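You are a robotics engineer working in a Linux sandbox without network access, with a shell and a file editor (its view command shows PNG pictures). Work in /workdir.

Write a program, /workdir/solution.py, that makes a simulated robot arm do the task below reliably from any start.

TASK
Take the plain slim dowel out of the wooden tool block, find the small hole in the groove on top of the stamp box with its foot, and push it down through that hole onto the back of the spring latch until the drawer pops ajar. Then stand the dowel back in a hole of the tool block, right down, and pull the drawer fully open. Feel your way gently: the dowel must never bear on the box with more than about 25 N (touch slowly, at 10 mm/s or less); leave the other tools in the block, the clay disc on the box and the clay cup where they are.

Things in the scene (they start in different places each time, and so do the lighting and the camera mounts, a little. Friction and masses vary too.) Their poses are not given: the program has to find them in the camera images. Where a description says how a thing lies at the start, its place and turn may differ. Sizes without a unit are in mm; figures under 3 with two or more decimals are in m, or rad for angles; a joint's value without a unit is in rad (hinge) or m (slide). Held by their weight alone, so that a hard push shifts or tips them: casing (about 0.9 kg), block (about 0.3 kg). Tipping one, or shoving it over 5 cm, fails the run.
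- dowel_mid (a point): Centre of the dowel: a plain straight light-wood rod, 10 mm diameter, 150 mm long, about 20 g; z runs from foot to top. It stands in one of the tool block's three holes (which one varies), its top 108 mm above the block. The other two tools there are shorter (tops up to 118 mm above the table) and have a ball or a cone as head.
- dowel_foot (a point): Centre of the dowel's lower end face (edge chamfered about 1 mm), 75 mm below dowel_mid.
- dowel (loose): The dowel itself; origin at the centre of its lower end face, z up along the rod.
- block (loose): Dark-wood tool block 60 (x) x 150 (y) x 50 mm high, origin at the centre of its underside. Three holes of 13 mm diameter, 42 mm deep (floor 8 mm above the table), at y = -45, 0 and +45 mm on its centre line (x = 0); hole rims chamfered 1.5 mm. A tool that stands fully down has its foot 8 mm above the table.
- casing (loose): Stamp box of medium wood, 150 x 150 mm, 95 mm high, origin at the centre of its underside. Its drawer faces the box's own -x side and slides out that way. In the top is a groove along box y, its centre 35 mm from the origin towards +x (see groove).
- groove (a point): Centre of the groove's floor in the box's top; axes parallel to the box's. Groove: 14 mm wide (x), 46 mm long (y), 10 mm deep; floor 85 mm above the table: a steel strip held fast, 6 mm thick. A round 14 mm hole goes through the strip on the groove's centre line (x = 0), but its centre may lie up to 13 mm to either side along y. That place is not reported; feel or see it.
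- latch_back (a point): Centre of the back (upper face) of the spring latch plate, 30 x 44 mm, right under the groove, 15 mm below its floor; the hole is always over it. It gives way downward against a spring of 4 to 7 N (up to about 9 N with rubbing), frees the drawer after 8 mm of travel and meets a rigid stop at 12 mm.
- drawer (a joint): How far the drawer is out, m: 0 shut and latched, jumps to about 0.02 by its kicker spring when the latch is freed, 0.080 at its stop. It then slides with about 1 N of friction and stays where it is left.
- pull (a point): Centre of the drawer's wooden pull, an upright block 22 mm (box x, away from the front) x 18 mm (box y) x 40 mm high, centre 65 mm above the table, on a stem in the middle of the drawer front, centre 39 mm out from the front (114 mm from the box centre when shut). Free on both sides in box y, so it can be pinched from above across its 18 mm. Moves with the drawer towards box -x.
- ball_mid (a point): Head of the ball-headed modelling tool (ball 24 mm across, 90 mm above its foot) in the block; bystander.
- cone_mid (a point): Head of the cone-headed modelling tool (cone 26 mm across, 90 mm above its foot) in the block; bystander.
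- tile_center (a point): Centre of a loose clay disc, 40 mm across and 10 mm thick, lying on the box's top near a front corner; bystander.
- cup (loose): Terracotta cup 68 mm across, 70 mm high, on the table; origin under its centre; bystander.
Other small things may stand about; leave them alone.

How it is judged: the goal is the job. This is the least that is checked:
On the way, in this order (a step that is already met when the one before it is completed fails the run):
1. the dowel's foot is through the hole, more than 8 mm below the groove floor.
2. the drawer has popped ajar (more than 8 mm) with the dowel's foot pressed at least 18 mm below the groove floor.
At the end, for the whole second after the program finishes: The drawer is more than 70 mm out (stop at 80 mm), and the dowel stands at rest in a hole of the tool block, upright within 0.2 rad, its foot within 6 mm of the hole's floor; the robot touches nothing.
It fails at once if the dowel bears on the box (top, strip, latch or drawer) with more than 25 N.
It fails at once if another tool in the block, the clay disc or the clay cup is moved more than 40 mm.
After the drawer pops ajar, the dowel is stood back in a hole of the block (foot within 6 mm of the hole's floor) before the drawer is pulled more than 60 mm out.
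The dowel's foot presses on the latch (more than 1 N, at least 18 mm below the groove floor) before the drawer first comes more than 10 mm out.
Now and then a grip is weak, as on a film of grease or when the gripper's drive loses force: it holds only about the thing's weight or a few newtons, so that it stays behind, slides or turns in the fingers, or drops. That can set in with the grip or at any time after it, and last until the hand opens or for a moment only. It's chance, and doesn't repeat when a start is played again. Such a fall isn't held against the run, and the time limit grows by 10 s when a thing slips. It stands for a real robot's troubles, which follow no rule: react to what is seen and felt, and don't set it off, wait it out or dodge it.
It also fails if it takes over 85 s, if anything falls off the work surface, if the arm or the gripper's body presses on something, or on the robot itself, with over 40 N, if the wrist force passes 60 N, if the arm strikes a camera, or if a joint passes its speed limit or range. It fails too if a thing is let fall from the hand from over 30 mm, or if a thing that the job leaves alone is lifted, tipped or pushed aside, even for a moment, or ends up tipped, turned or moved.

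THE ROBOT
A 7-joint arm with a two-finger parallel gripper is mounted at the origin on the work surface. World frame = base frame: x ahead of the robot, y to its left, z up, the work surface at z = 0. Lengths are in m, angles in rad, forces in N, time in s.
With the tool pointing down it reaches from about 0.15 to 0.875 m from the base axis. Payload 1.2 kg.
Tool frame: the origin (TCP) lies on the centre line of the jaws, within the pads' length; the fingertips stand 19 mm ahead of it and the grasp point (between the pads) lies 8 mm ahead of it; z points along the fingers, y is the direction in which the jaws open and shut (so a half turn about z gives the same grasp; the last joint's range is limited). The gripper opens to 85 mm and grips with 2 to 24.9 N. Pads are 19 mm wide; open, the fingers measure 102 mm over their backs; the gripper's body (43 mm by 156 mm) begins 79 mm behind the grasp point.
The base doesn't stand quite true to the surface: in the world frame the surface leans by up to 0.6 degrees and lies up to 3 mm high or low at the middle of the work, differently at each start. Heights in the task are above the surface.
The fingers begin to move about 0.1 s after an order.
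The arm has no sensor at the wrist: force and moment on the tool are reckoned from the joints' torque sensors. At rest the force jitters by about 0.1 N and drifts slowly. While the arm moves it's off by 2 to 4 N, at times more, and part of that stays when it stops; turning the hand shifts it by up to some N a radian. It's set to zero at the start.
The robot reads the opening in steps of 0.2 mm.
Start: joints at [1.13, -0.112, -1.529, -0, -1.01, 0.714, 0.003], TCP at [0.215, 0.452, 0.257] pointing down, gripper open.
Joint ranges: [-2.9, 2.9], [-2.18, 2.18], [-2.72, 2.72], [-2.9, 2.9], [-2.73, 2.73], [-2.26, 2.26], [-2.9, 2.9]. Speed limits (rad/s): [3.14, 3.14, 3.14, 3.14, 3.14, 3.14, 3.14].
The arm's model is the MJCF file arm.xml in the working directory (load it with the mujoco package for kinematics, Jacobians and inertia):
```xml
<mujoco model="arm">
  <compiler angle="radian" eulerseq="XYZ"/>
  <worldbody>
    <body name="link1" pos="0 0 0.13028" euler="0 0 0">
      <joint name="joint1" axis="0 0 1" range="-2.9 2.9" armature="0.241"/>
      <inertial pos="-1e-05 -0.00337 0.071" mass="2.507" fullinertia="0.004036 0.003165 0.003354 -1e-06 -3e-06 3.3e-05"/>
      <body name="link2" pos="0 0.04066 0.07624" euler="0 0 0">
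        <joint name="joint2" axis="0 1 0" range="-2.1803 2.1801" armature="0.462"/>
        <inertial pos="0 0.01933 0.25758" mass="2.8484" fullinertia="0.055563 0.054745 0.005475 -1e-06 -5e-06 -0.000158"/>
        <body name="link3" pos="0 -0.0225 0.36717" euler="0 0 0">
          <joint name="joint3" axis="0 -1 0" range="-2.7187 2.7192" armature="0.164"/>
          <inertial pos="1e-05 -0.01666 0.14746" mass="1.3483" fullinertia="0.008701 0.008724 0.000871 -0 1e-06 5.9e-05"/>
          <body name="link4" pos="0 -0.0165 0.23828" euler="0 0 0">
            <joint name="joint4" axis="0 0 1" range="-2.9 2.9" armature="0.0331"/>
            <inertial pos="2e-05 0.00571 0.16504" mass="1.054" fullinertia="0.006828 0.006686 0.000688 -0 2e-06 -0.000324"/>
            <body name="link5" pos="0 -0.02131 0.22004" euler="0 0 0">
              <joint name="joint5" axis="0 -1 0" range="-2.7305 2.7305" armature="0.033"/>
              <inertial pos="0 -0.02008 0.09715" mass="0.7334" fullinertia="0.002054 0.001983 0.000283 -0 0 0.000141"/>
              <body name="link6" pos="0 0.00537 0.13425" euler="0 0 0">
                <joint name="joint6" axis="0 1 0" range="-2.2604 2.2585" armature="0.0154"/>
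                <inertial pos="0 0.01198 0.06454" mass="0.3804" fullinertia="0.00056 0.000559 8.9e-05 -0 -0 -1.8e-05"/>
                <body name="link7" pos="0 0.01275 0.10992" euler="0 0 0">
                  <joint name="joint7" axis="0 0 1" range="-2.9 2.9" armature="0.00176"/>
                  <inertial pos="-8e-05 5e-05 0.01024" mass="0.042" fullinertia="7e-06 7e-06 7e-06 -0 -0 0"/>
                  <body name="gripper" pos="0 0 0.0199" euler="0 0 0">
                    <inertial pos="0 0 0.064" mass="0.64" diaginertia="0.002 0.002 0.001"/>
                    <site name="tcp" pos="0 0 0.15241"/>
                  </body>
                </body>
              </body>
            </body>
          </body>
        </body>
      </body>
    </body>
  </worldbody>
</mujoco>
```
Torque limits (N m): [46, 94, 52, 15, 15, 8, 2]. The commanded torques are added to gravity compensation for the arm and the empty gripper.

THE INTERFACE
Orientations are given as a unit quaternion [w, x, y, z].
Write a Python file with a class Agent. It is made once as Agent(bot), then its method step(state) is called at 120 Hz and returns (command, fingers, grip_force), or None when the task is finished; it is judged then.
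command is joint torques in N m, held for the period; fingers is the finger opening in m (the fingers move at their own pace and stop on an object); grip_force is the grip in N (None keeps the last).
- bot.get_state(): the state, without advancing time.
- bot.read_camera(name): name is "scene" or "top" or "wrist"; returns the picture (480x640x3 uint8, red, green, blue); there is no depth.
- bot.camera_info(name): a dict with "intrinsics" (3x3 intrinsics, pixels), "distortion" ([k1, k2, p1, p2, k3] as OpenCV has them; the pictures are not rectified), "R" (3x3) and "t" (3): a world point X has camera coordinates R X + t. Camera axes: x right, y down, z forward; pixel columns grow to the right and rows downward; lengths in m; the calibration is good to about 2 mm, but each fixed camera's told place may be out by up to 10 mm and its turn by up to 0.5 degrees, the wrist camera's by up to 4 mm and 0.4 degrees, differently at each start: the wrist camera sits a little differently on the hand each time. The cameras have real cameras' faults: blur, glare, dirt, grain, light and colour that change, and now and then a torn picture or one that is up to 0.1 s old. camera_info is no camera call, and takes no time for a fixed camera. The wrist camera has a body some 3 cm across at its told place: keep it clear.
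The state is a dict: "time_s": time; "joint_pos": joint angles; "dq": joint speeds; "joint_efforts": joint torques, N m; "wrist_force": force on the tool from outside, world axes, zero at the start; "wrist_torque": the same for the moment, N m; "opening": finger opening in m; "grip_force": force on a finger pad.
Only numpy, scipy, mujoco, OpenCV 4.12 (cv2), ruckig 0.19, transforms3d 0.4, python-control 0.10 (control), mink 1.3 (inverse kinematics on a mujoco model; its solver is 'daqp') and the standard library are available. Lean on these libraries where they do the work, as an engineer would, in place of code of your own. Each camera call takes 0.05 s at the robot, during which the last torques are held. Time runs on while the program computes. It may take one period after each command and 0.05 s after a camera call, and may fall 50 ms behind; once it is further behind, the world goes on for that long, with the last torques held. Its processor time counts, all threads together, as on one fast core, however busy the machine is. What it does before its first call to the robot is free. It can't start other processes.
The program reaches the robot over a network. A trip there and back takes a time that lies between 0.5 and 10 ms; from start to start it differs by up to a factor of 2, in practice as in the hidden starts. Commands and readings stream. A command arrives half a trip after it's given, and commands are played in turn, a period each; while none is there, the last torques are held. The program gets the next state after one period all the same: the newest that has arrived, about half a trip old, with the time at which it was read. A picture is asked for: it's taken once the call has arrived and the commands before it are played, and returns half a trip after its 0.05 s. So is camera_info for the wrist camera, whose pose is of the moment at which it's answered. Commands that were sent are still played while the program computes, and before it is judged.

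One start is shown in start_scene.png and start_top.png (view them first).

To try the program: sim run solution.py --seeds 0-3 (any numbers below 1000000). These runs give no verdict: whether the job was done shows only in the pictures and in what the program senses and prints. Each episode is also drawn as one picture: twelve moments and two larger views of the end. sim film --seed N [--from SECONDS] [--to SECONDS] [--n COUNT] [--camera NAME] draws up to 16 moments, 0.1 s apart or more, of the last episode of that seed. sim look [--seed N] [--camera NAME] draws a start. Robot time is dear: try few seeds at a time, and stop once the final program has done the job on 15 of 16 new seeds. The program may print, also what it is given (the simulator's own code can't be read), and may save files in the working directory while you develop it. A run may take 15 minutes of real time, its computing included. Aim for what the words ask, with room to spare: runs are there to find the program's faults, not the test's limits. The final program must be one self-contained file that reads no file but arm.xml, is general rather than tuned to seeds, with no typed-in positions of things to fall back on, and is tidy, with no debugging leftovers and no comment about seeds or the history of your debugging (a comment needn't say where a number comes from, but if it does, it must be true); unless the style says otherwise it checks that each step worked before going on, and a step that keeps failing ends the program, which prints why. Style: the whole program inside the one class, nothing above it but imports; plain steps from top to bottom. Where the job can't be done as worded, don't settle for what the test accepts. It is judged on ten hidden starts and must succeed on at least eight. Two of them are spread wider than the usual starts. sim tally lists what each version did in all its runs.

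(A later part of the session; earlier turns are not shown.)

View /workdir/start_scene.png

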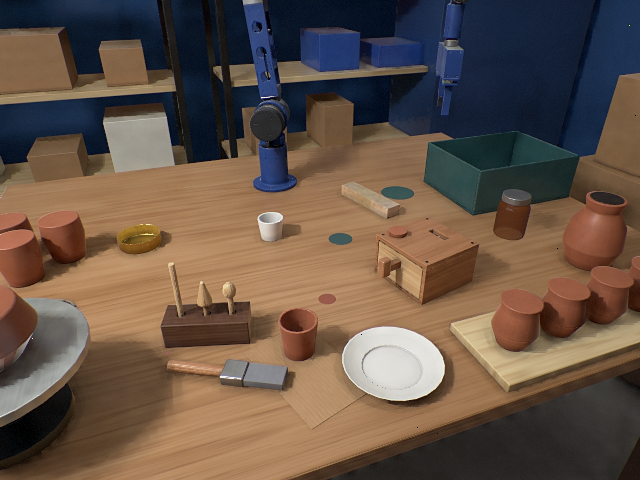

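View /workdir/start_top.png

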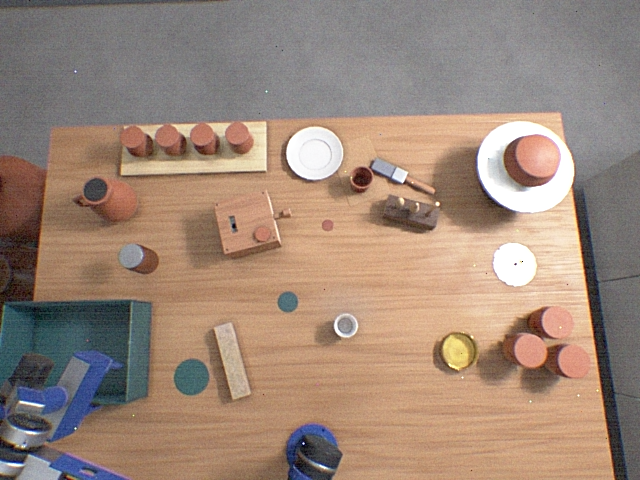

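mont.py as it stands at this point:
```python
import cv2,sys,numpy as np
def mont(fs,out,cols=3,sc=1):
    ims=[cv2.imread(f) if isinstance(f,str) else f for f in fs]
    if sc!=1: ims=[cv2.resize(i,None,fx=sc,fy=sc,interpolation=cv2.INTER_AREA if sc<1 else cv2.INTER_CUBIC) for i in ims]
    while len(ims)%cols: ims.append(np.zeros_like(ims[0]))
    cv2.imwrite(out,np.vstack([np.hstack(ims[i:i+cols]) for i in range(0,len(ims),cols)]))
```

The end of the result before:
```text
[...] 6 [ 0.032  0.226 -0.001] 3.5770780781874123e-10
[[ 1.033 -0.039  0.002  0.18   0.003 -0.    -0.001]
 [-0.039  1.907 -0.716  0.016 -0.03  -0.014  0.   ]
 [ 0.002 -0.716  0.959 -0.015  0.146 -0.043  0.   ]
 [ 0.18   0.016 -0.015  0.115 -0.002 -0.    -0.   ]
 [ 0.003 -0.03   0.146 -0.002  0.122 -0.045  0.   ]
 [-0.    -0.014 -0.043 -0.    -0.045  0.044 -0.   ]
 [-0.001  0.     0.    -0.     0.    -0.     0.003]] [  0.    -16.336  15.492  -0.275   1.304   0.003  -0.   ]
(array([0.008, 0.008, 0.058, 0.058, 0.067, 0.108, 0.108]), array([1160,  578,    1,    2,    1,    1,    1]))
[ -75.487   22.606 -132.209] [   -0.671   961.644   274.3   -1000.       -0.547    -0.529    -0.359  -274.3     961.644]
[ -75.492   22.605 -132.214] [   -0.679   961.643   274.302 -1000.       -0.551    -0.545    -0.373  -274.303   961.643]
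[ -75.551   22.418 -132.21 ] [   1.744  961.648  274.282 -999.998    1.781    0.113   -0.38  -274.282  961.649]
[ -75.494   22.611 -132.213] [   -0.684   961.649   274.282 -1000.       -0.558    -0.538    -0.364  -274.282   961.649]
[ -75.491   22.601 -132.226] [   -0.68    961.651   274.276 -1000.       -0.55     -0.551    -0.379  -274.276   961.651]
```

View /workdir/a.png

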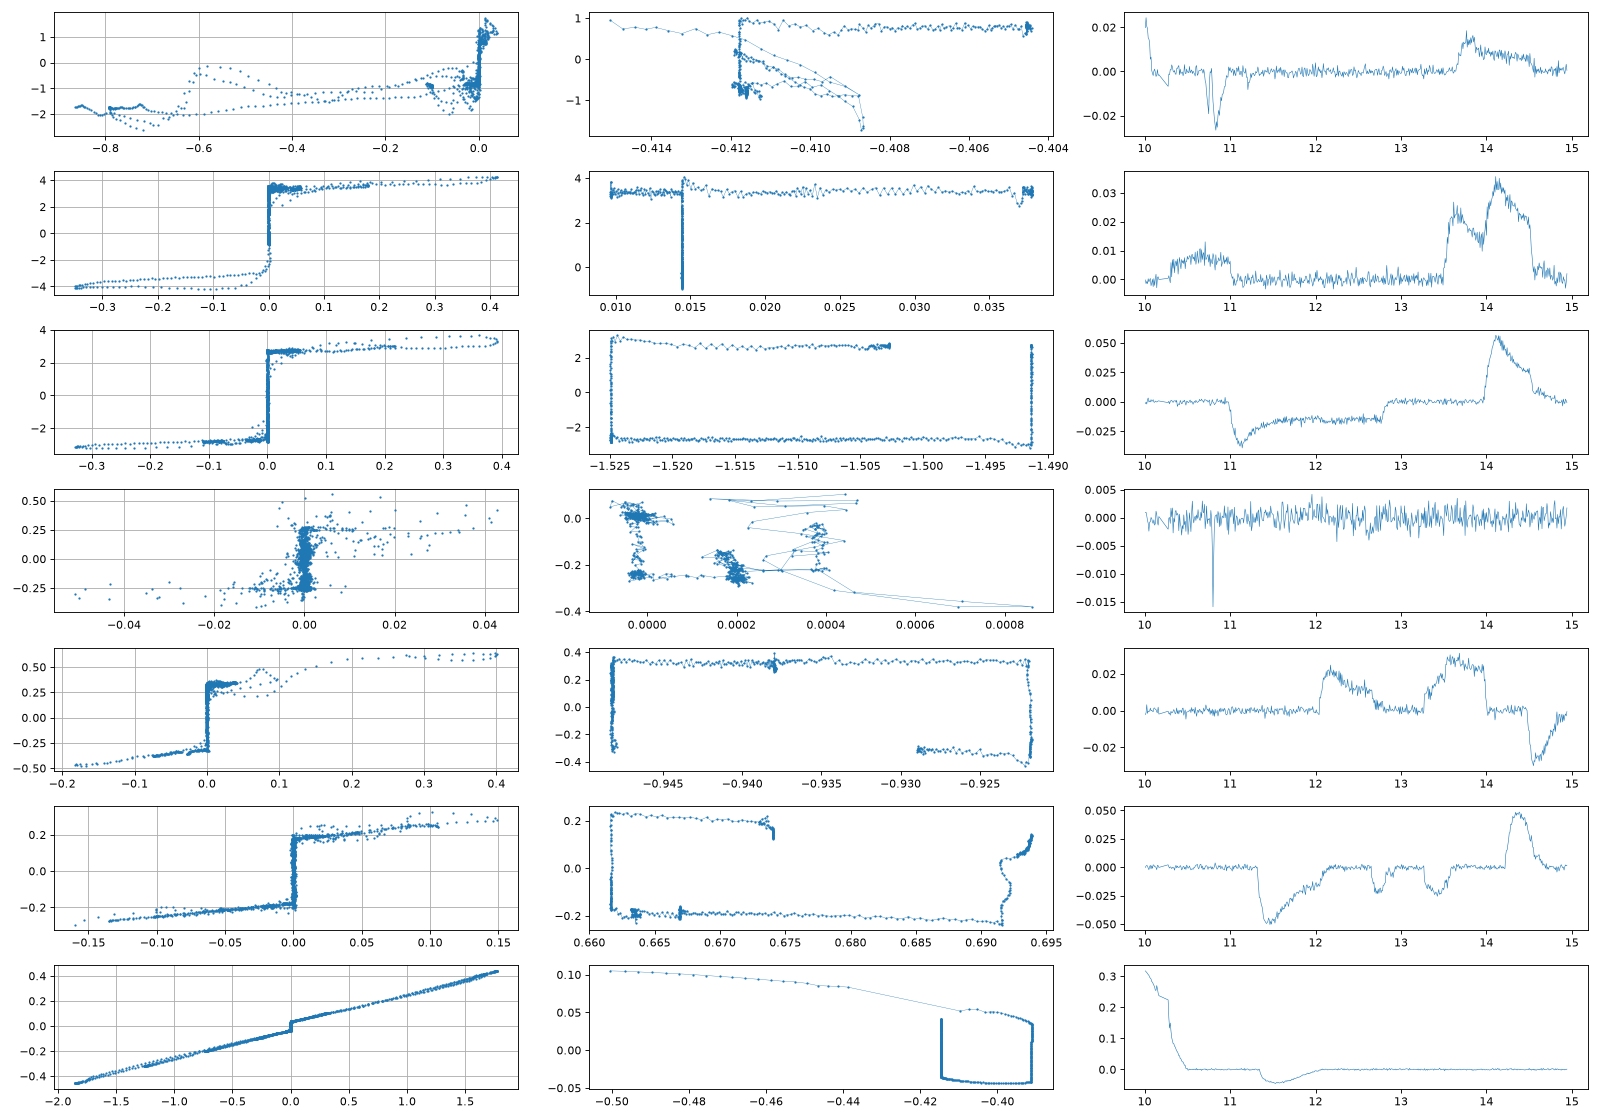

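```bash
cd /workdir; cat > p2.py <<'E'
import numpy as np, pickle, glob, os, time
class Agent:
    def __init__(s,bot):
        o={c:([bot.read_camera(c) for _ in range(3 if c=='top' else 1)],bot.camera_info(c)) for c in ['top','scene']}
        pickle.dump(o,open('d/fix_%d_%d.pkl'%(time.time()*1000,os.getpid()),'wb'))
    def step(s,st): return None
E
sim run p2.py --seeds 0-19 | tail -5; ls d
cat > rect.py <<'E'
import pickle,glob,numpy as np,cv2
from mont import *
def proj(X,ci):
    P=X@ci['R'].T+ci['t']; x=P[...,0]/P[...,2];y=P[...,1]/P[...,2];k1,k2,p1,p2,k3=ci['distortion'];r=x*x+y*y;f=1+r*(k1+r*(k2+r*k3));K=ci['intrinsics']
    return np.stack([K[0,0]*x*f+K[0,2],K[1,1]*y*f+K[1,2]],-1).astype('f4')
if __name__=='__main__':
  o=[]
  for f in sorted(glob.glob('d/fix*')):
    ims,ci=pickle.load(open(f,'rb'))['top']; im=np.median(ims,0).astype('u1')
    y,x=np.meshgrid(np.arange(.5,-.5,-.002),np.arange(.75,.25,-.002)); u=proj(np.stack([x,y,0*x+.07],-1),ci)
    o.append(cv2.remap(im,u,None,cv2.INTER_CUBIC)[...,::-1])
  mont(o,'a.png',4)
E
python rect.py
```

View /workdir/a.png

```text
seed 18: ran (1.5 s)
  peaks (forces smoothed over 0.04 s; joint_speed as a share of its limit): {'wrist_N': 0.69, 'joint_speed': 0.06}
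seed 19: ran (1.5 s)
  peaks (forces smoothed over 0.04 s; joint_speed as a share of its limit): {'wrist_N': 0.7, 'joint_speed': 0.06}
20 run
fix_1799213505446_3182.pkl
fix_1799213505528_3185.pkl
fix_1799213505678_3183.pkl
fix_1799213505738_3181.pkl
fix_1799213508349_4179.pkl
fix_1799213508670_4173.pkl
fix_1799213508859_4183.pkl
fix_1799213509083_4176.pkl
fix_1799213512408_5114.pkl
fix_1799213512986_5117.pkl
fix_1799213513291_5120.pkl
fix_1799213513942_5123.pkl
fix_1799213516168_6081.pkl
fix_1799213516928_6134.pkl
fix_1799213517808_6158.pkl
fix_1799213518094_6162.pkl
fix_1799213520341_6751.pkl
fix_1799213521010_6959.pkl
fix_1799213521754_7040.pkl
fix_1799213522094_7053.pkl
p1_0.pkl
```

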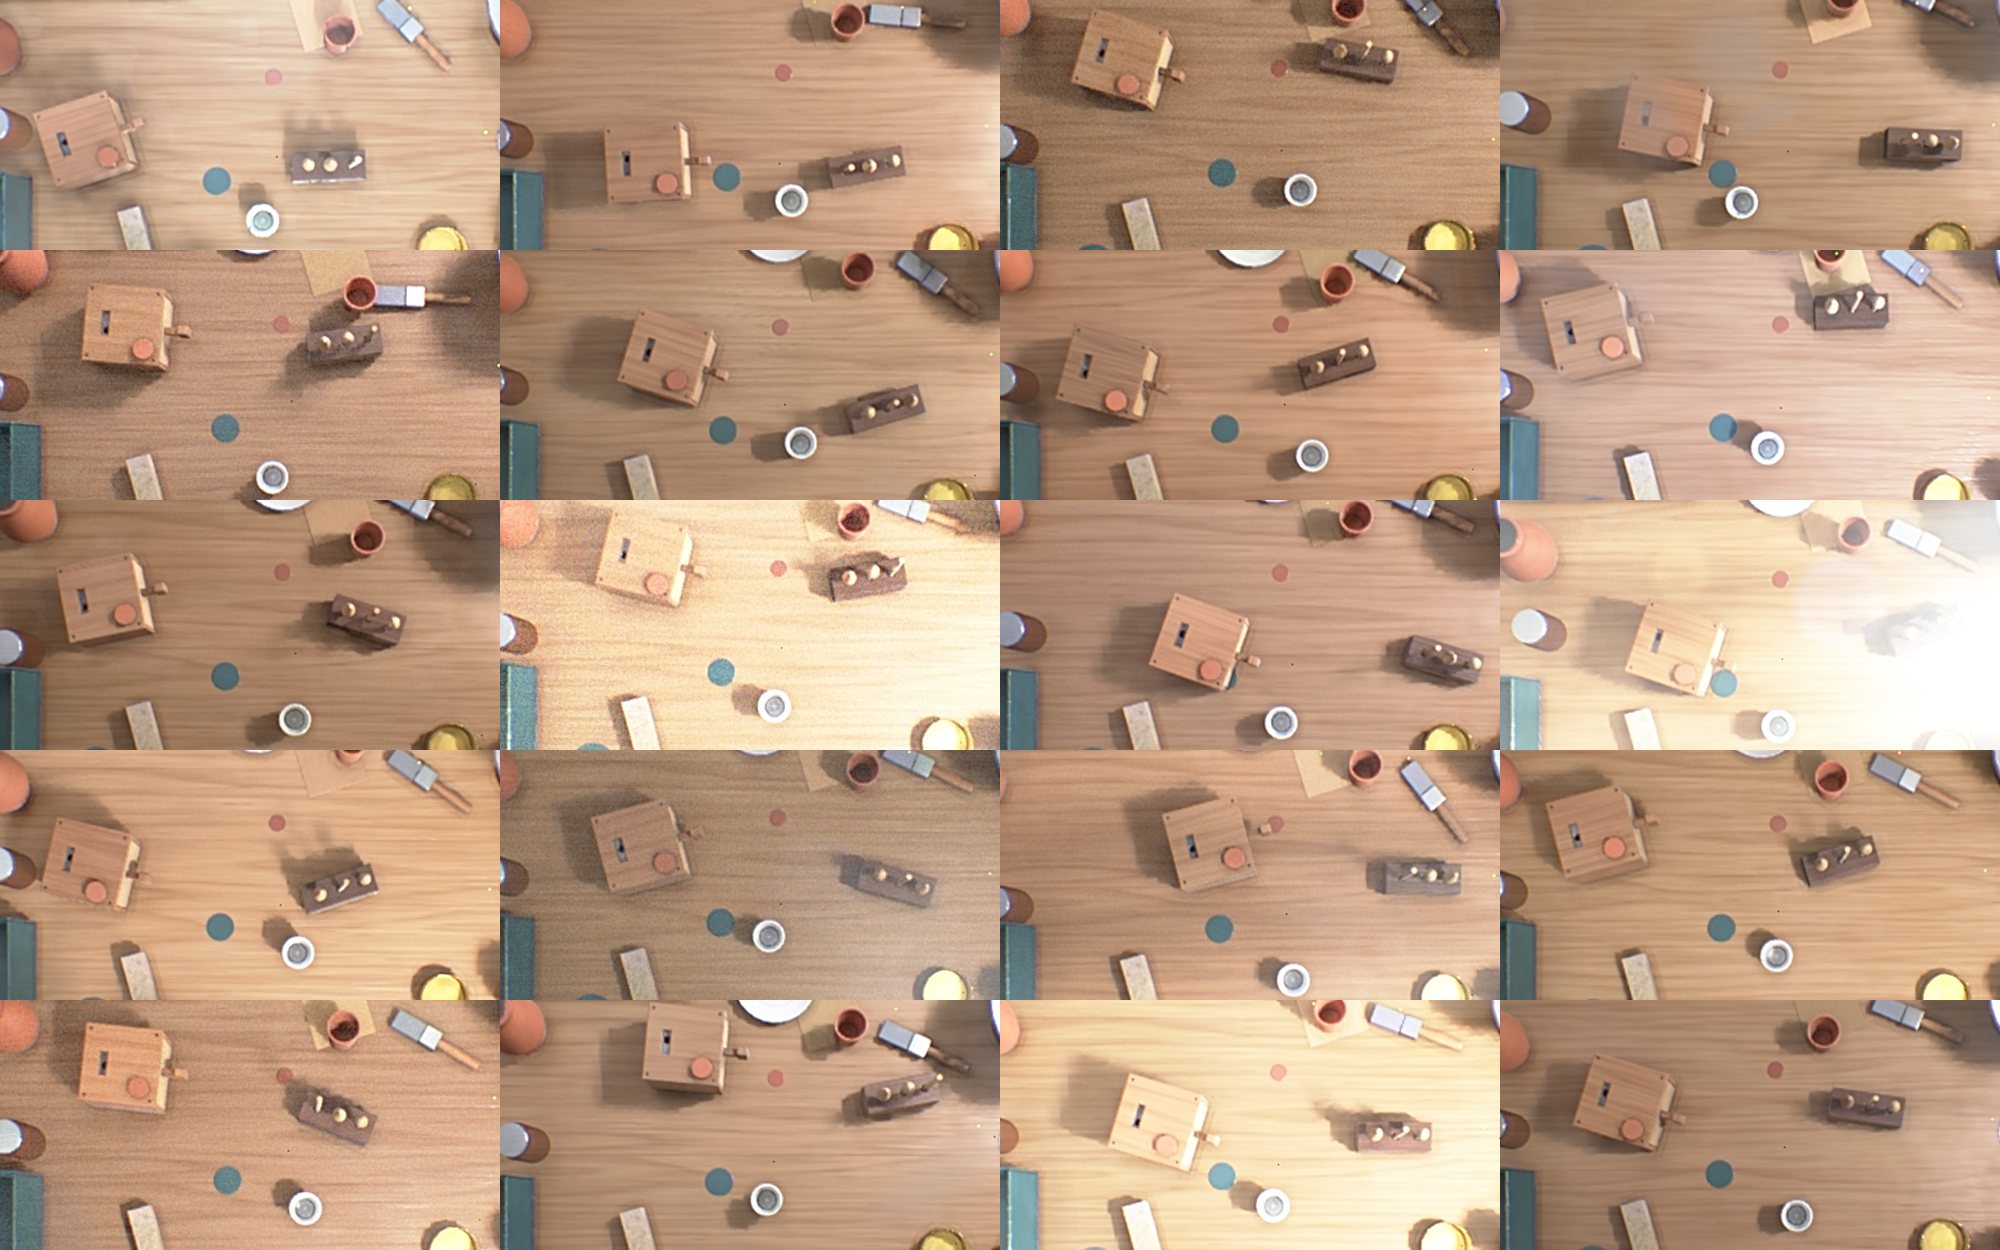

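```bash
cd /workdir; cat > z.py <<'E'
from rect import *
log,pics=pickle.load(open('d/p1_0.pkl','rb'))
w=[p for p in pics if p[0]=='wrist'];o=[]
for i,c,z in [(0,(.455,.19),.095),(1,(.455,.19),.095),(2,(.455,.19),.095),(3,(.46,-.34),.05),(4,(.46,-.34),.05)]:
    y,x=np.meshgrid(np.arange(300,-300,-1)*.0004+c[1],np.arange(300,-300,-1)*.0004+c[0]); u=proj(np.stack([x,y,0*x+z],-1),w[i][2])
    o.append(cv2.remap(w[i][1],u,None,cv2.INTER_CUBIC)[...,::-1])
o.append(cv2.resize(pics[-1][1][80:280,120:320,::-1],(600,600),interpolation=cv2.INTER_CUBIC))
mont(o,'a.png',3)
o=[]
for f in sorted(glob.glob('d/fix*')):
    ims,ci=pickle.load(open(f,'rb'))['scene']; im=ims[0]
    y,x=np.meshgrid(np.arange(.5,-.5,-.0025),np.arange(.8,.2,-.0025)); u=proj(np.stack([x,y,0*x+.025],-1),ci)
    o.append(cv2.remap(im,u,None,cv2.INTER_CUBIC)[...,::-1])
mont(o,'b.png',4)
E
python z.py
```

View /workdir/a.png

View /workdir/b.png

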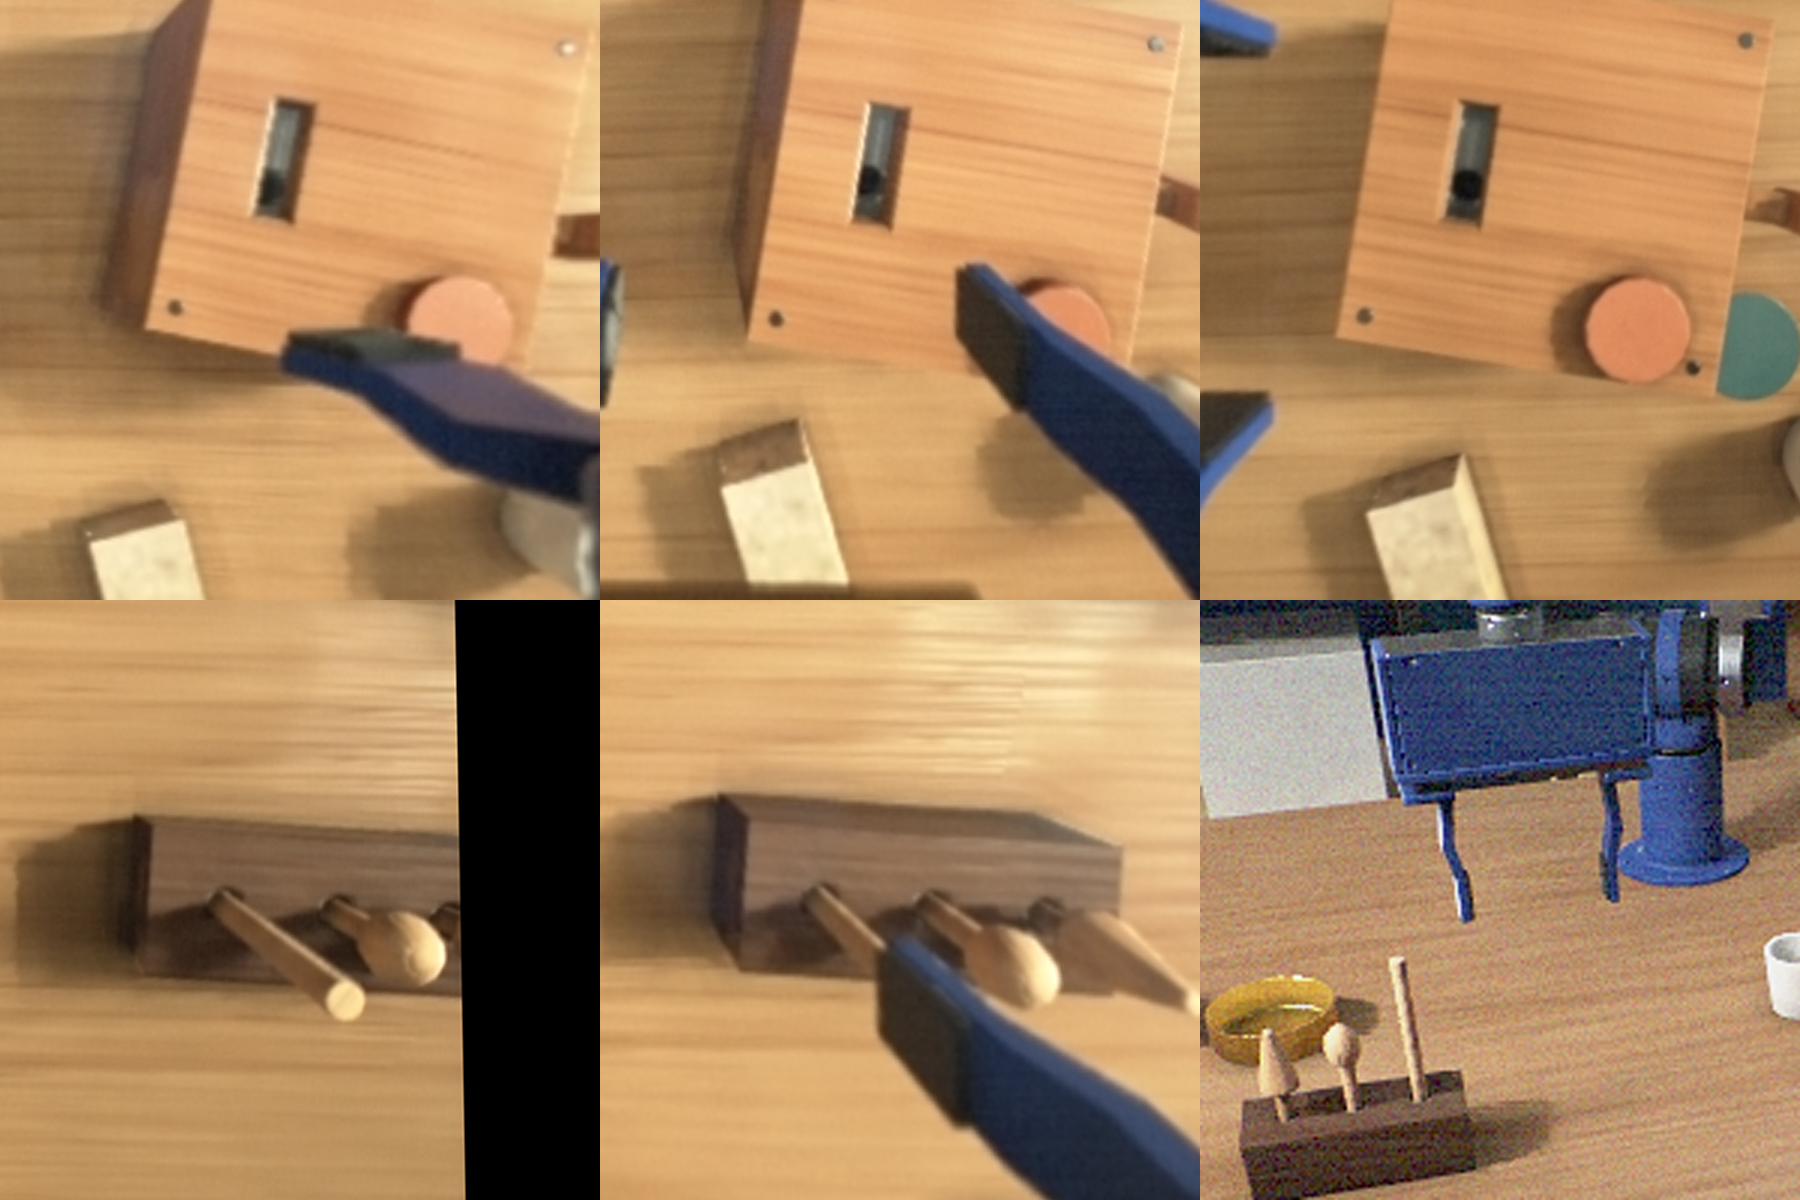

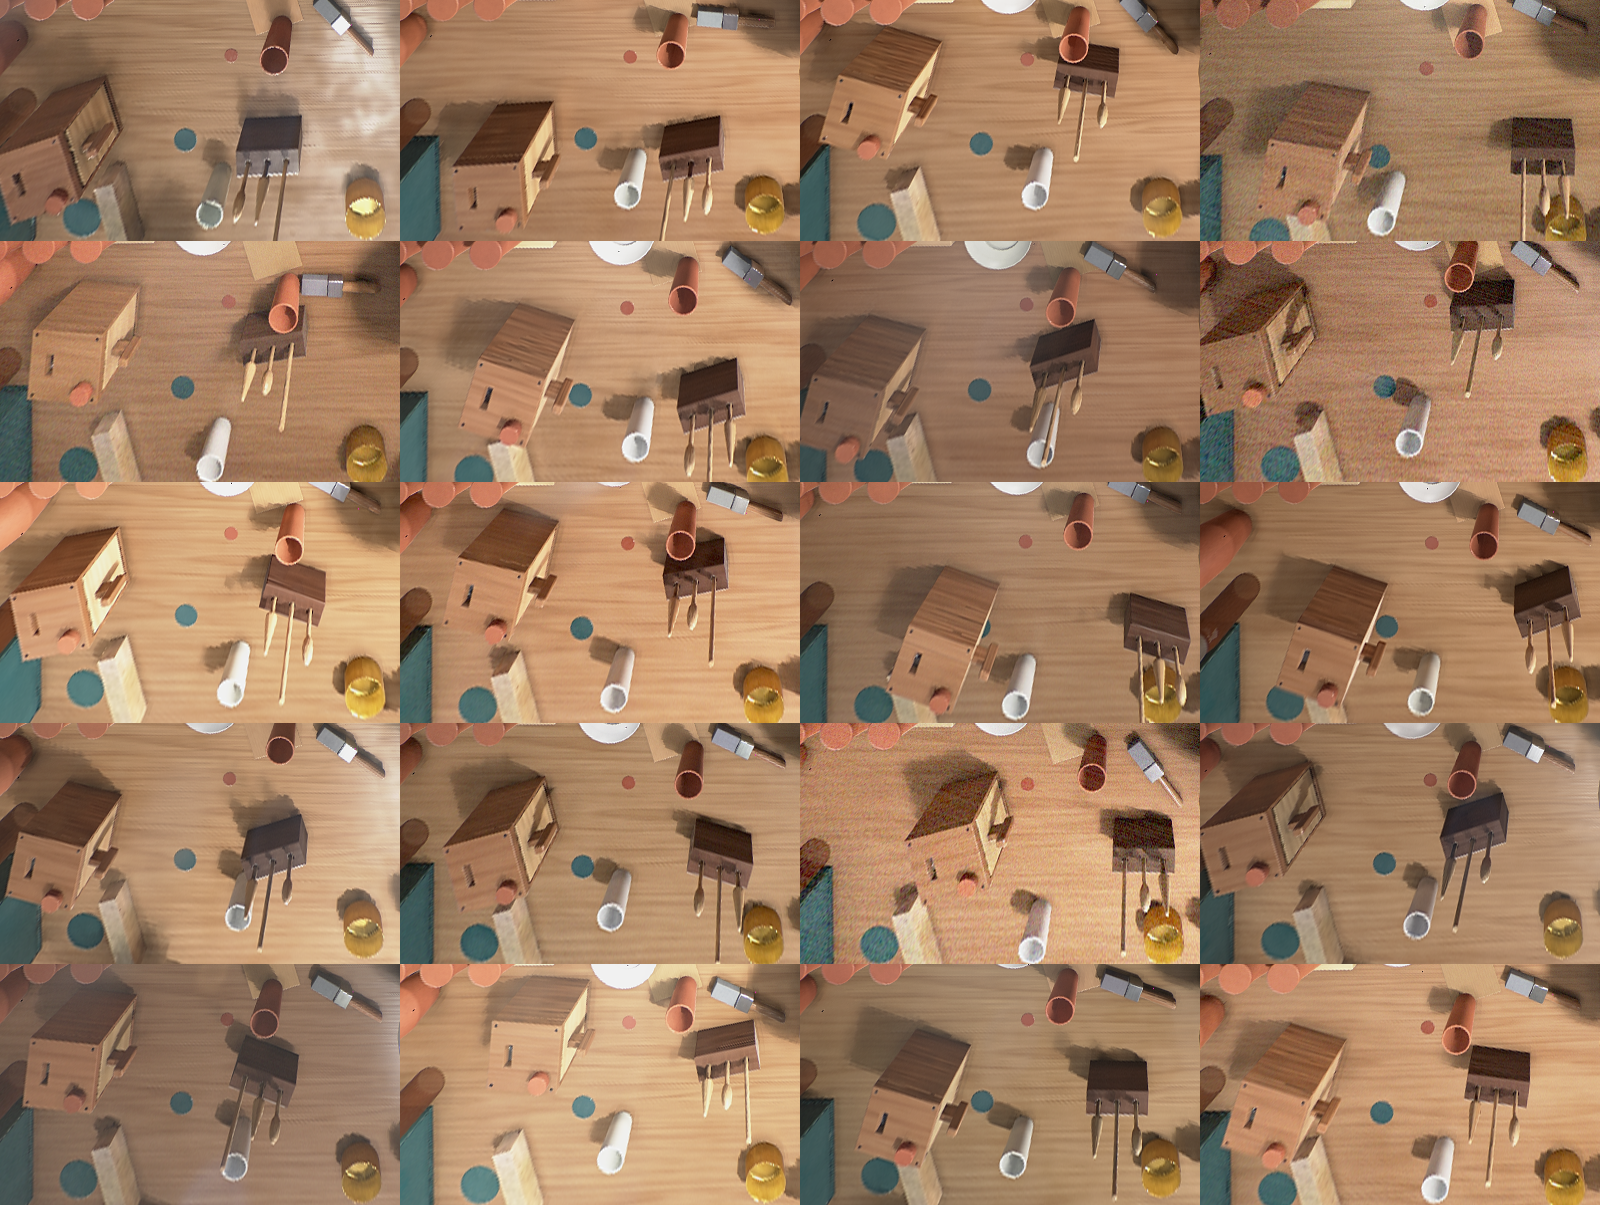

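```bash
cd /workdir; cat > ctl.txt <<'E'
import cv2
import mink
import mujoco
import numpy as np
from ruckig import InputParameter, Ruckig, Trajectory
from scipy.optimize import least_squares
from scipy.spatial.transform import Rotation


class Agent:
    DT = 1 / 120
    DRY_FRICTION = np.array([0.85, 3.3, 2.66, 0.26, 0.31, 0.18, 0.032])
    WET_FRICTION = np.array([1.3, 1.9, 1.6, 0.8, 0.85, 0.7, 0.22])
    EXTRA_STIFFNESS = np.array([0, 0, 0, 15.0, 25.0, 22.0, 7.0])
    DOWN = np.diag([-1.0, 1.0, -1.0])

    def __init__(self, bot):
        cv2.setNumThreads(1)
        self.bot = bot
        self.model = mujoco.MjModel.from_xml_path("arm.xml")
        self.data = mujoco.MjData(self.model)
        self.ik = mink.Configuration(self.model)
        self.tcp_task = mink.FrameTask("tcp", "site", 1.0, 0.5)
        self.posture_task = mink.PostureTask(self.model, np.array([0.1, 1, 1, 3, 1, 1, 0.1]) * 1e-3, gain=0.01)
        self.ik_limits = [mink.ConfigurationLimit(self.model, min_distance_from_limits=0.08)]
        self.state = bot.get_state()
        self.ik.update(np.array(self.state["joint_pos"]))
        self.posture_task.set_target(self.ik.q)
        place, turn = self.tcp()
        self.goal = np.r_[place, Rotation.from_matrix(turn @ self.DOWN).as_euler("ZYX")]
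        self.speed, self.accel, self.integral = np.zeros((3, 7))
        self.friction = self.DRY_FRICTION.copy()
        self.slack = 1.0
        self.fingers = 0.085
        self.script = self.job()

    def step(self, state):
        self.state = state
        try:
            next(self.script)
        except StopIteration:
            return None
        except RuntimeError as reason:
            print("Giving up:", reason)
            return None
        return self.servo(), self.fingers, 24.9

    def tcp(self):
        self.data.qpos[:] = self.state["joint_pos"]
        mujoco.mj_kinematics(self.model, self.data)
        return self.data.site_xpos[0].copy(), self.data.site_xmat[0].reshape(3, 3).copy()

    def hand_turn(self, angles):
        return Rotation.from_euler("ZYX", angles).as_matrix() @ self.DOWN

    def servo(self):
        self.tcp_task.set_target(mink.SE3.from_rotation_and_translation(
            mink.SO3.from_matrix(self.hand_turn(self.goal[3:])), self.goal[:3]))
        speed = mink.solve_ik(self.ik, [self.tcp_task, self.posture_task], self.DT, "daqp",
                              damping=1e-7, limits=self.ik_limits)
        speed /= max(1.0, np.abs(speed).max() / 2.5)
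        self.ik.integrate_inplace(speed, self.DT)
        self.accel += 0.6 * (np.clip((speed - self.speed) / self.DT, -12, 12) - self.accel)
        self.speed = speed

        self.data.qpos[:] = self.state["joint_pos"]
        mujoco.mj_forward(self.model, self.data)
        error = self.ik.q - self.LAG * self.DT * speed - self.state["joint_pos"]
        speed_error = speed - self.LAG * self.DT * self.accel - self.state["dq"]
        spring, inertial = np.zeros((2, 7))
        mujoco.mj_mulM(self.model, self.data, spring, self.W ** 2 * error)
        mujoco.mj_mulM(self.model, self.data, inertial, self.accel + self.Z * self.W * speed_error)
        spring += self.EXTRA_STIFFNESS * error
        sliding = np.tanh((speed + self.L * error) / self.V0)
        self.integral += self.KI * self.DT * spring
        self.integral = np.clip(self.integral, -0.6 * self.DRY_FRICTION, 0.6 * self.DRY_FRICTION)
        self.friction += self.KF * self.DT * (spring + self.integral) * sliding * (np.abs(speed) > 0.03)
        self.friction = np.clip(self.friction, 0.4 * self.DRY_FRICTION, 1.8 * self.DRY_FRICTION)
        torque = inertial + spring + self.integral + self.WET_FRICTION * speed + self.FC * self.friction * sliding
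        return torque * self.slack
    LAG=2; W=24; Z=1.4; L=8; V0=.005; KI=4; KF=2; FC=.9

    def move(self, place, yaw=None, speed=0.45, accel=1.2, pitch=0.0, until=None):
        """Straight move of the TCP. Returns True if `until` cut it short."""
        plan, path = InputParameter(6), Trajectory(6)
        plan.current_position = self.goal.tolist()
        plan.target_position = [*place, self.goal[3] if yaw is None else yaw, pitch, 0.0]
        plan.max_velocity = [speed] * 3 + [1.6, 0.8, 0.8]
        plan.max_acceleration = [accel] * 3 + [5.0, 2.5, 2.5]
        plan.max_jerk = [8 * accel] * 3 + [40.0, 20.0, 20.0]
        Ruckig(6).calculate(plan, path)
        for t in np.arange(self.DT, path.duration + self.DT, self.DT):
            self.goal = np.array(path.at_time(min(t, path.duration))[0])
            yield
            if until and until():
                return True
        return False

    def wait(self, seconds):
        for _ in range(round(seconds / self.DT)):
            yield
E
cp ctl.txt c0.py
cat > tune.py <<'E'
import numpy as np,mujoco,sys
from c0 import Agent
np.set_printoptions(precision=2,suppress=True,linewidth=160)
def run(par,fs,delay,plot=False):
    m=mujoco.MjModel.from_xml_path('arm.xml'); m.opt.timestep=1/1200; m.opt.integrator=3; m.opt.gravity[:]=0
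    m.dof_frictionloss[:]=Agent.DRY_FRICTION*fs; m.dof_damping[:]=Agent.WET_FRICTION*fs; m.dof_solimp[:,:2]=.999; m.dof_solref[:,0]=.003
    d=mujoco.MjData(m); d.qpos[:]=[1.13,-.112,-1.529,0,-1.01,.714,0]; rng=np.random.default_rng(0)
    S=lambda:dict(joint_pos=d.qpos+rng.normal(0,2e-5,7),dq=d.qvel+rng.normal(0,.0015,7))
    class B: get_state=staticmethod(S)
    class A(Agent):
        def job(s):
            for g,y in [((.5,.25,.2),1.5),((.5,.2,.2),0),((.5,-.2,.2),-1.5)]:
                s.ph=0; yield from s.move(g,y); yield from s.wait(.2); s.ph=1; yield from s.wait(.2)
            s.ph=2
            for g in [(.5,-.2,.18),(.505,-.2,.18),(.505,-.195,.18),(.505,-.195,.19),(.5,-.2,.185)]:
                yield from s.move(g,speed=.008); yield from s.wait(.2)
    for k,v in par.items(): setattr(A,k,v)
    a=A(B); H=[S()]*40;E=[]
    while True:
        r=a.step(H[-1-delay])
        if r is None: break
        for i in range(10): d.qfrc_applied[:]=r[0]; mujoco.mj_step(m,d); H.append(S())
        R=d.site_xmat[0].reshape(3,3)
        E.append(np.r_[a.ph,1e3*(d.site_xpos[0]+R[:,2]*.1-a.goal[:3]+[0,0,.1]),np.abs(d.qvel).max()])
    E=np.array(E); n=np.linalg.norm(E[:,1:4],axis=1)
    return [n[E[:,0]==p].max() for p in range(3)]+[E[E[:,0]==1,4].max()*100]
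for par in [{},dict(W=20),dict(W=28),dict(Z=1.1),dict(L=4),dict(L=15),dict(V0=.01),dict(V0=.0025),dict(FC=.75),dict(KI=8),dict(KF=0),dict(LAG=1)]:
    print(par,*[np.array(run(par,f,dl)) for f,dl in [(1,8),(.7,22),(1.35,14)]])
E
python tune.py
```

```bash
cd /workdir; cat > vis.txt <<'E'

    # ------------------------------------------------------------------ geometry and picture helpers

    @staticmethod
    def on(pose, points):
        """World places of points given in the frame of a thing at pose (x, y, z, yaw)."""
        c, s = np.cos(pose[3]), np.sin(pose[3])
        return np.asarray(points, float) @ np.array([[c, s, 0], [-s, c, 0], [0, 0, 1]]) + pose[:3]

    @staticmethod
    def project(view, points):
        local = points @ view["R"].T + view["t"]
        flat = local[..., :2] / np.maximum(local[..., 2:], 1e-3)
        k1, k2, _, _, k3 = view["distortion"]
        r2 = np.minimum(np.sum(flat ** 2, -1, keepdims=True), 1.2)
        lens = view["intrinsics"]
        return flat * (1 + r2 * (k1 + r2 * (k2 + r2 * k3))) * np.diag(lens)[:2] + lens[:2, 2]

    def sample(self, view, points):
        """Colours (floats) seen at a 2-D array of world points."""
        pixels = self.project(view, points).astype(np.float32)
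        return cv2.remap(view["picture"], pixels, None, cv2.INTER_LINEAR, borderMode=cv2.BORDER_REPLICATE)

    @staticmethod
    def eye(view):
        return -view["R"].T @ view["t"]

    @staticmethod
    def grid(xs, ys, z=0.0):
        return np.stack(np.broadcast_arrays(xs[:, None], ys[None, :], z), -1)

    def pattern(self, thing, x, y, yaw, slant):
        """Where a thing's top should look dark, and the area in which that is compared."""
        def inside(shift, half_x, half_y):
            u = (x - shift[0]) * np.cos(yaw) + (y - shift[1]) * np.sin(yaw)
            v = (y - shift[1]) * np.cos(yaw) - (x - shift[0]) * np.sin(yaw)
            return np.clip(0.5 + np.minimum(half_x - abs(u), half_y - abs(v)) / (x[1, 0] - x[0, 0]), 0, 1)

        if thing == "groove":
            return inside((0, 0), 0.008, 0.024), inside((0, 0), 0.032, 0.056)
        shifts = np.linspace(0, 1, 3)[:, None] * slant
        return (np.max([inside(s, 0.030, 0.075) for s in shifts], 0),
                np.max([inside(s, 0.048, 0.093) for s in shifts], 0))

    def match(self, thing, view, xs, ys, yaws):
        """Normalised correlation of the red channel with a thing's pattern, over yaw, x and y."""
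        height, reach = (0.095, 0.066) if thing == "groove" else (0.050, 0.16)
        cell = xs[1] - xs[0]
        colours = self.sample(view, self.grid(xs, ys, height))
        red = np.log(colours[..., 0] + 20)
        red -= red.mean()
        eye = self.eye(view)
        slant = (eye[:2] - [xs.mean(), ys.mean()]) * height / eye[2]
        span = np.arange(-round(reach / cell), round(reach / cell) + 1) * cell
        scores = []
        for yaw in yaws:
            dark, area = self.pattern(thing, span[:, None], span[None, :], yaw, slant)
            area /= area.sum()
            dark = dark - np.sum(dark * area)
            kernel = -dark * area / np.sqrt(np.sum(dark ** 2 * area))
            spread = cv2.filter2D(red ** 2, -1, area) - cv2.filter2D(red, -1, area) ** 2
            scores.append(cv2.filter2D(red, -1, kernel) / np.sqrt(np.maximum(spread, 0) + 0.02 ** 2))
        return np.array(scores)

    def candidates(self, thing, views):
        """The likeliest (x, y, 0, yaw) of a thing anywhere in reach, from the fixed cameras."""
        cell = 0.004 if thing == "groove" else 0.006
        xs, ys = np.arange(0.10, 0.86, cell), np.arange(-0.66, 0.66, cell)
        yaws = np.arange(12) * np.pi / 12
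        total = 0
        for view, weight in zip(views, (1.0, 0.5)):
            scores = np.maximum(self.match(thing, view, xs, ys, yaws), 0) ** 2
            doubt = np.ones((round(0.03 / cell) | 1,) * 2, np.uint8)
            total = total + weight * np.array([cv2.dilate(s, doubt) + 0.1 * s for s in scores])
        total *= np.hypot(xs[:, None], ys[None, :]) < 0.82
        found = []
        for _ in range(4):
            k, i, j = np.unravel_index(total.argmax(), total.shape)
            found.append(np.array([xs[i], ys[j], 0.0, yaws[k], total.max()]))
            total *= np.hypot(xs[:, None] - xs[i], ys[None, :] - ys[j]) > 0.08
        return found
E
cat ctl.txt vis.txt > c1.py
cat > t1.py <<'E'
from c1 import *
import glob,pickle,time
from mont import *
np.set_printoptions(precision=2,suppress=True,linewidth=200); cv2.setNumThreads(1)
a=Agent.__new__(Agent);o=[]
for f in sorted(glob.glob('d/fix*')):
    D=pickle.load(open(f,'rb')); V=[dict(D[c][1],picture=cv2.GaussianBlur(D[c][0][0].astype('f4'),(0,0),.7)) for c in ['top','scene']]
    t=time.time()
    for th in ['groove','block']:
        c=a.candidates(th,V); print(c[0],c[1],end=' | ')
    print(time.time()-t)
E
python t1.py
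```

```text
{} [1.26 0.45 0.52 0.44] [5.2  0.42 0.63 0.73] [1.8  0.38 0.48 0.48]
{'W': 20} [1.38 0.53 0.61 0.48] [5.45 0.55 0.75 0.8 ] [1.95 0.46 0.66 0.46]
{'W': 28} [1.21 0.4  0.41 0.28] [5.09 0.38 0.54 0.96] [1.72 0.34 0.39 0.5 ]
{'Z': 1.1} [1.27 0.44 0.52 0.54] [5.29 0.46 0.82 0.8 ] [1.85 0.36 0.55 0.44]
{'L': 4} [1.26 0.57 0.55 0.37] [5.23 0.54 0.72 0.71] [1.84 0.5  0.52 0.41]
{'L': 15} [1.26 0.32 0.49 0.38] [5.15 0.38 0.57 0.8 ] [1.87 0.28 0.36 0.29]
{'V0': 0.01} [1.26 0.56 0.89 0.31] [5.25 0.41 0.84 0.72] [1.79 0.56 1.04 0.56]
{'V0': 0.0025} [1.27 0.34 0.45 0.31] [5.16 0.38 0.55 0.79] [1.81 0.24 0.45 0.3 ]
{'FC': 0.75} [1.28 0.43 0.51 0.44] [5.24 0.42 0.58 0.8 ] [1.98 0.39 0.6  0.41]
{'KI': 8} [1.3  0.36 0.51 0.68] [4.97 0.29 0.8  0.97] [1.8  0.35 0.51 0.52]
{'KF': 0} [1.26 0.45 0.71 0.48] [5.34 0.87 1.65 9.53] [2.02 0.36 1.81 0.53]
{'LAG': 1} [3.44 0.51 0.51 0.3 ] [9.72 0.45 0.69 1.03] [6.12 0.47 0.72 0.48]
```

```text
[0.46 0.36 0.   1.83 1.22] [ 0.26 -0.64  0.    0.    0.65] | [ 0.47 -0.15  0.    0.    0.61] [ 0.32 -0.56  0.    0.79  0.46] | 0.3344724178314209
[0.42 0.24 0.   1.57 1.17] [0.44 0.47 0.   0.   0.46] | [ 0.42 -0.19  0.    0.26  0.78] [ 0.71 -0.14  0.    0.    0.58] | 0.31234002113342285
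[0.64 0.29 0.   1.31 1.1 ] [0.56 0.26 0.   0.   0.52] | [ 0.34 -0.55  0.    0.    0.66] [ 0.63 -0.21  0.    2.88  0.65] | 0.31131696701049805
[0.5  0.21 0.   1.31 0.96] [0.42 0.15 0.   0.   0.69] | [ 0.45 -0.32  0.    0.    0.78] [0.49 0.65 0.   0.   0.67] | 0.31726884841918945
[0.6  0.28 0.   1.57 1.21] [ 0.32 -0.59  0.    1.05  0.48] | [ 0.54 -0.18  0.    0.26  0.57] [ 0.19 -0.5   0.    1.31  0.51] | 0.3131887912750244
[0.54 0.2  0.   1.31 1.24] [0.46 0.18 0.   0.   0.61] | [ 0.43 -0.23  0.    0.26  0.83] [ 0.71 -0.17  0.    0.    0.75] | 0.3179779052734375
[0.51 0.32 0.   1.31 1.22] [ 0.49 -0.1   0.    1.57  0.52] | [ 0.52 -0.15  0.    0.26  0.89] [ 0.68 -0.12  0.    0.26  0.59] | 0.31360602378845215
[0.58 0.35 0.   1.83 1.22] [ 0.75 -0.26  0.    1.05  0.7 ] | [0.39 0.02 0.   2.88 0.57] [ 0.65 -0.19  0.    0.26  0.53] | 0.3183627128601074
[0.55 0.33 0.   1.83 1.13] [ 0.74 -0.26  0.    2.62  0.5 ] | [ 0.66 -0.19  0.    0.26  0.71] [ 0.51 -0.21  0.    2.88  0.65] | 0.3182053565979004
[0.64 0.24 0.   1.31 1.12] [0.56 0.2  0.   0.   0.67] | [0.66 0.34 0.   1.31 0.59] [ 0.6  -0.22  0.    0.26  0.58] | 0.3230454921722412
[0.48 0.14 0.   1.31 1.23] [0.39 0.03 0.   1.31 0.52] | [ 0.43 -0.35  0.    2.88  0.88] [ 0.71 -0.17  0.    0.26  0.65] | 0.32349228858947754
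[0.47 0.18 0.   1.31 1.13] [0.38 0.2  0.   2.88 0.63] | [ 0.69 -0.16  0.    2.88  0.63] [ 0.51 -0.32  0.    0.26  0.6 ] | 0.32143139839172363
[0.54 0.35 0.   1.31 1.07] [ 0.78 -0.21  0.    0.    0.62] | [ 0.51 -0.16  0.    0.26  0.72] [ 0.72 -0.34  0.    2.62  0.62] | 0.32599306106567383
[0.55 0.25 0.   1.83 1.13] [ 0.71 -0.22  0.    0.52  0.58] | [0.56 0.34 0.   1.83 0.71] [ 0.5  -0.27  0.    2.88  0.68] | 0.3258023262023926
[0.55 0.11 0.   1.83 1.17] [ 0.72 -0.24  0.    0.52  0.58] | [ 0.51 -0.32  0.    0.    0.76] [0.58 0.2  0.   1.83 0.62] | 0.3252103328704834
[0.58 0.34 0.   1.83 1.11] [0.62 0.22 0.   1.83 0.89] | [ 0.54 -0.16  0.    0.26  0.64] [0.11 0.14 0.   0.26 0.51] | 0.3200521469116211
[0.62 0.29 0.   1.57 1.17] [ 0.68 -0.19  0.    0.26  0.59] | [ 0.54 -0.14  0.    2.88  0.63] [0.7  0.37 0.   1.57 0.56] | 0.32111406326293945
[0.66 0.16 0.   1.57 1.04] [0.63 0.02 0.   2.88 0.55] | [ 0.56 -0.26  0.    0.26  0.71] [ 0.69 -0.16  0.    0.52  0.58] | 0.32696533203125
[0.52 0.22 0.   1.31 1.15] [ 0.76 -0.08  0.    0.52  0.71] | [ 0.5  -0.25  0.    0.    0.74] [0.12 0.29 0.   0.   0.72] | 0.32091474533081055
[0.56 0.28 0.   1.31 1.16] [0.46 0.25 0.   0.   0.54] | [ 0.53 -0.22  0.    2.88  0.82] [0.48 0.65 0.   0.   0.61] | 0.32072925567626953
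```

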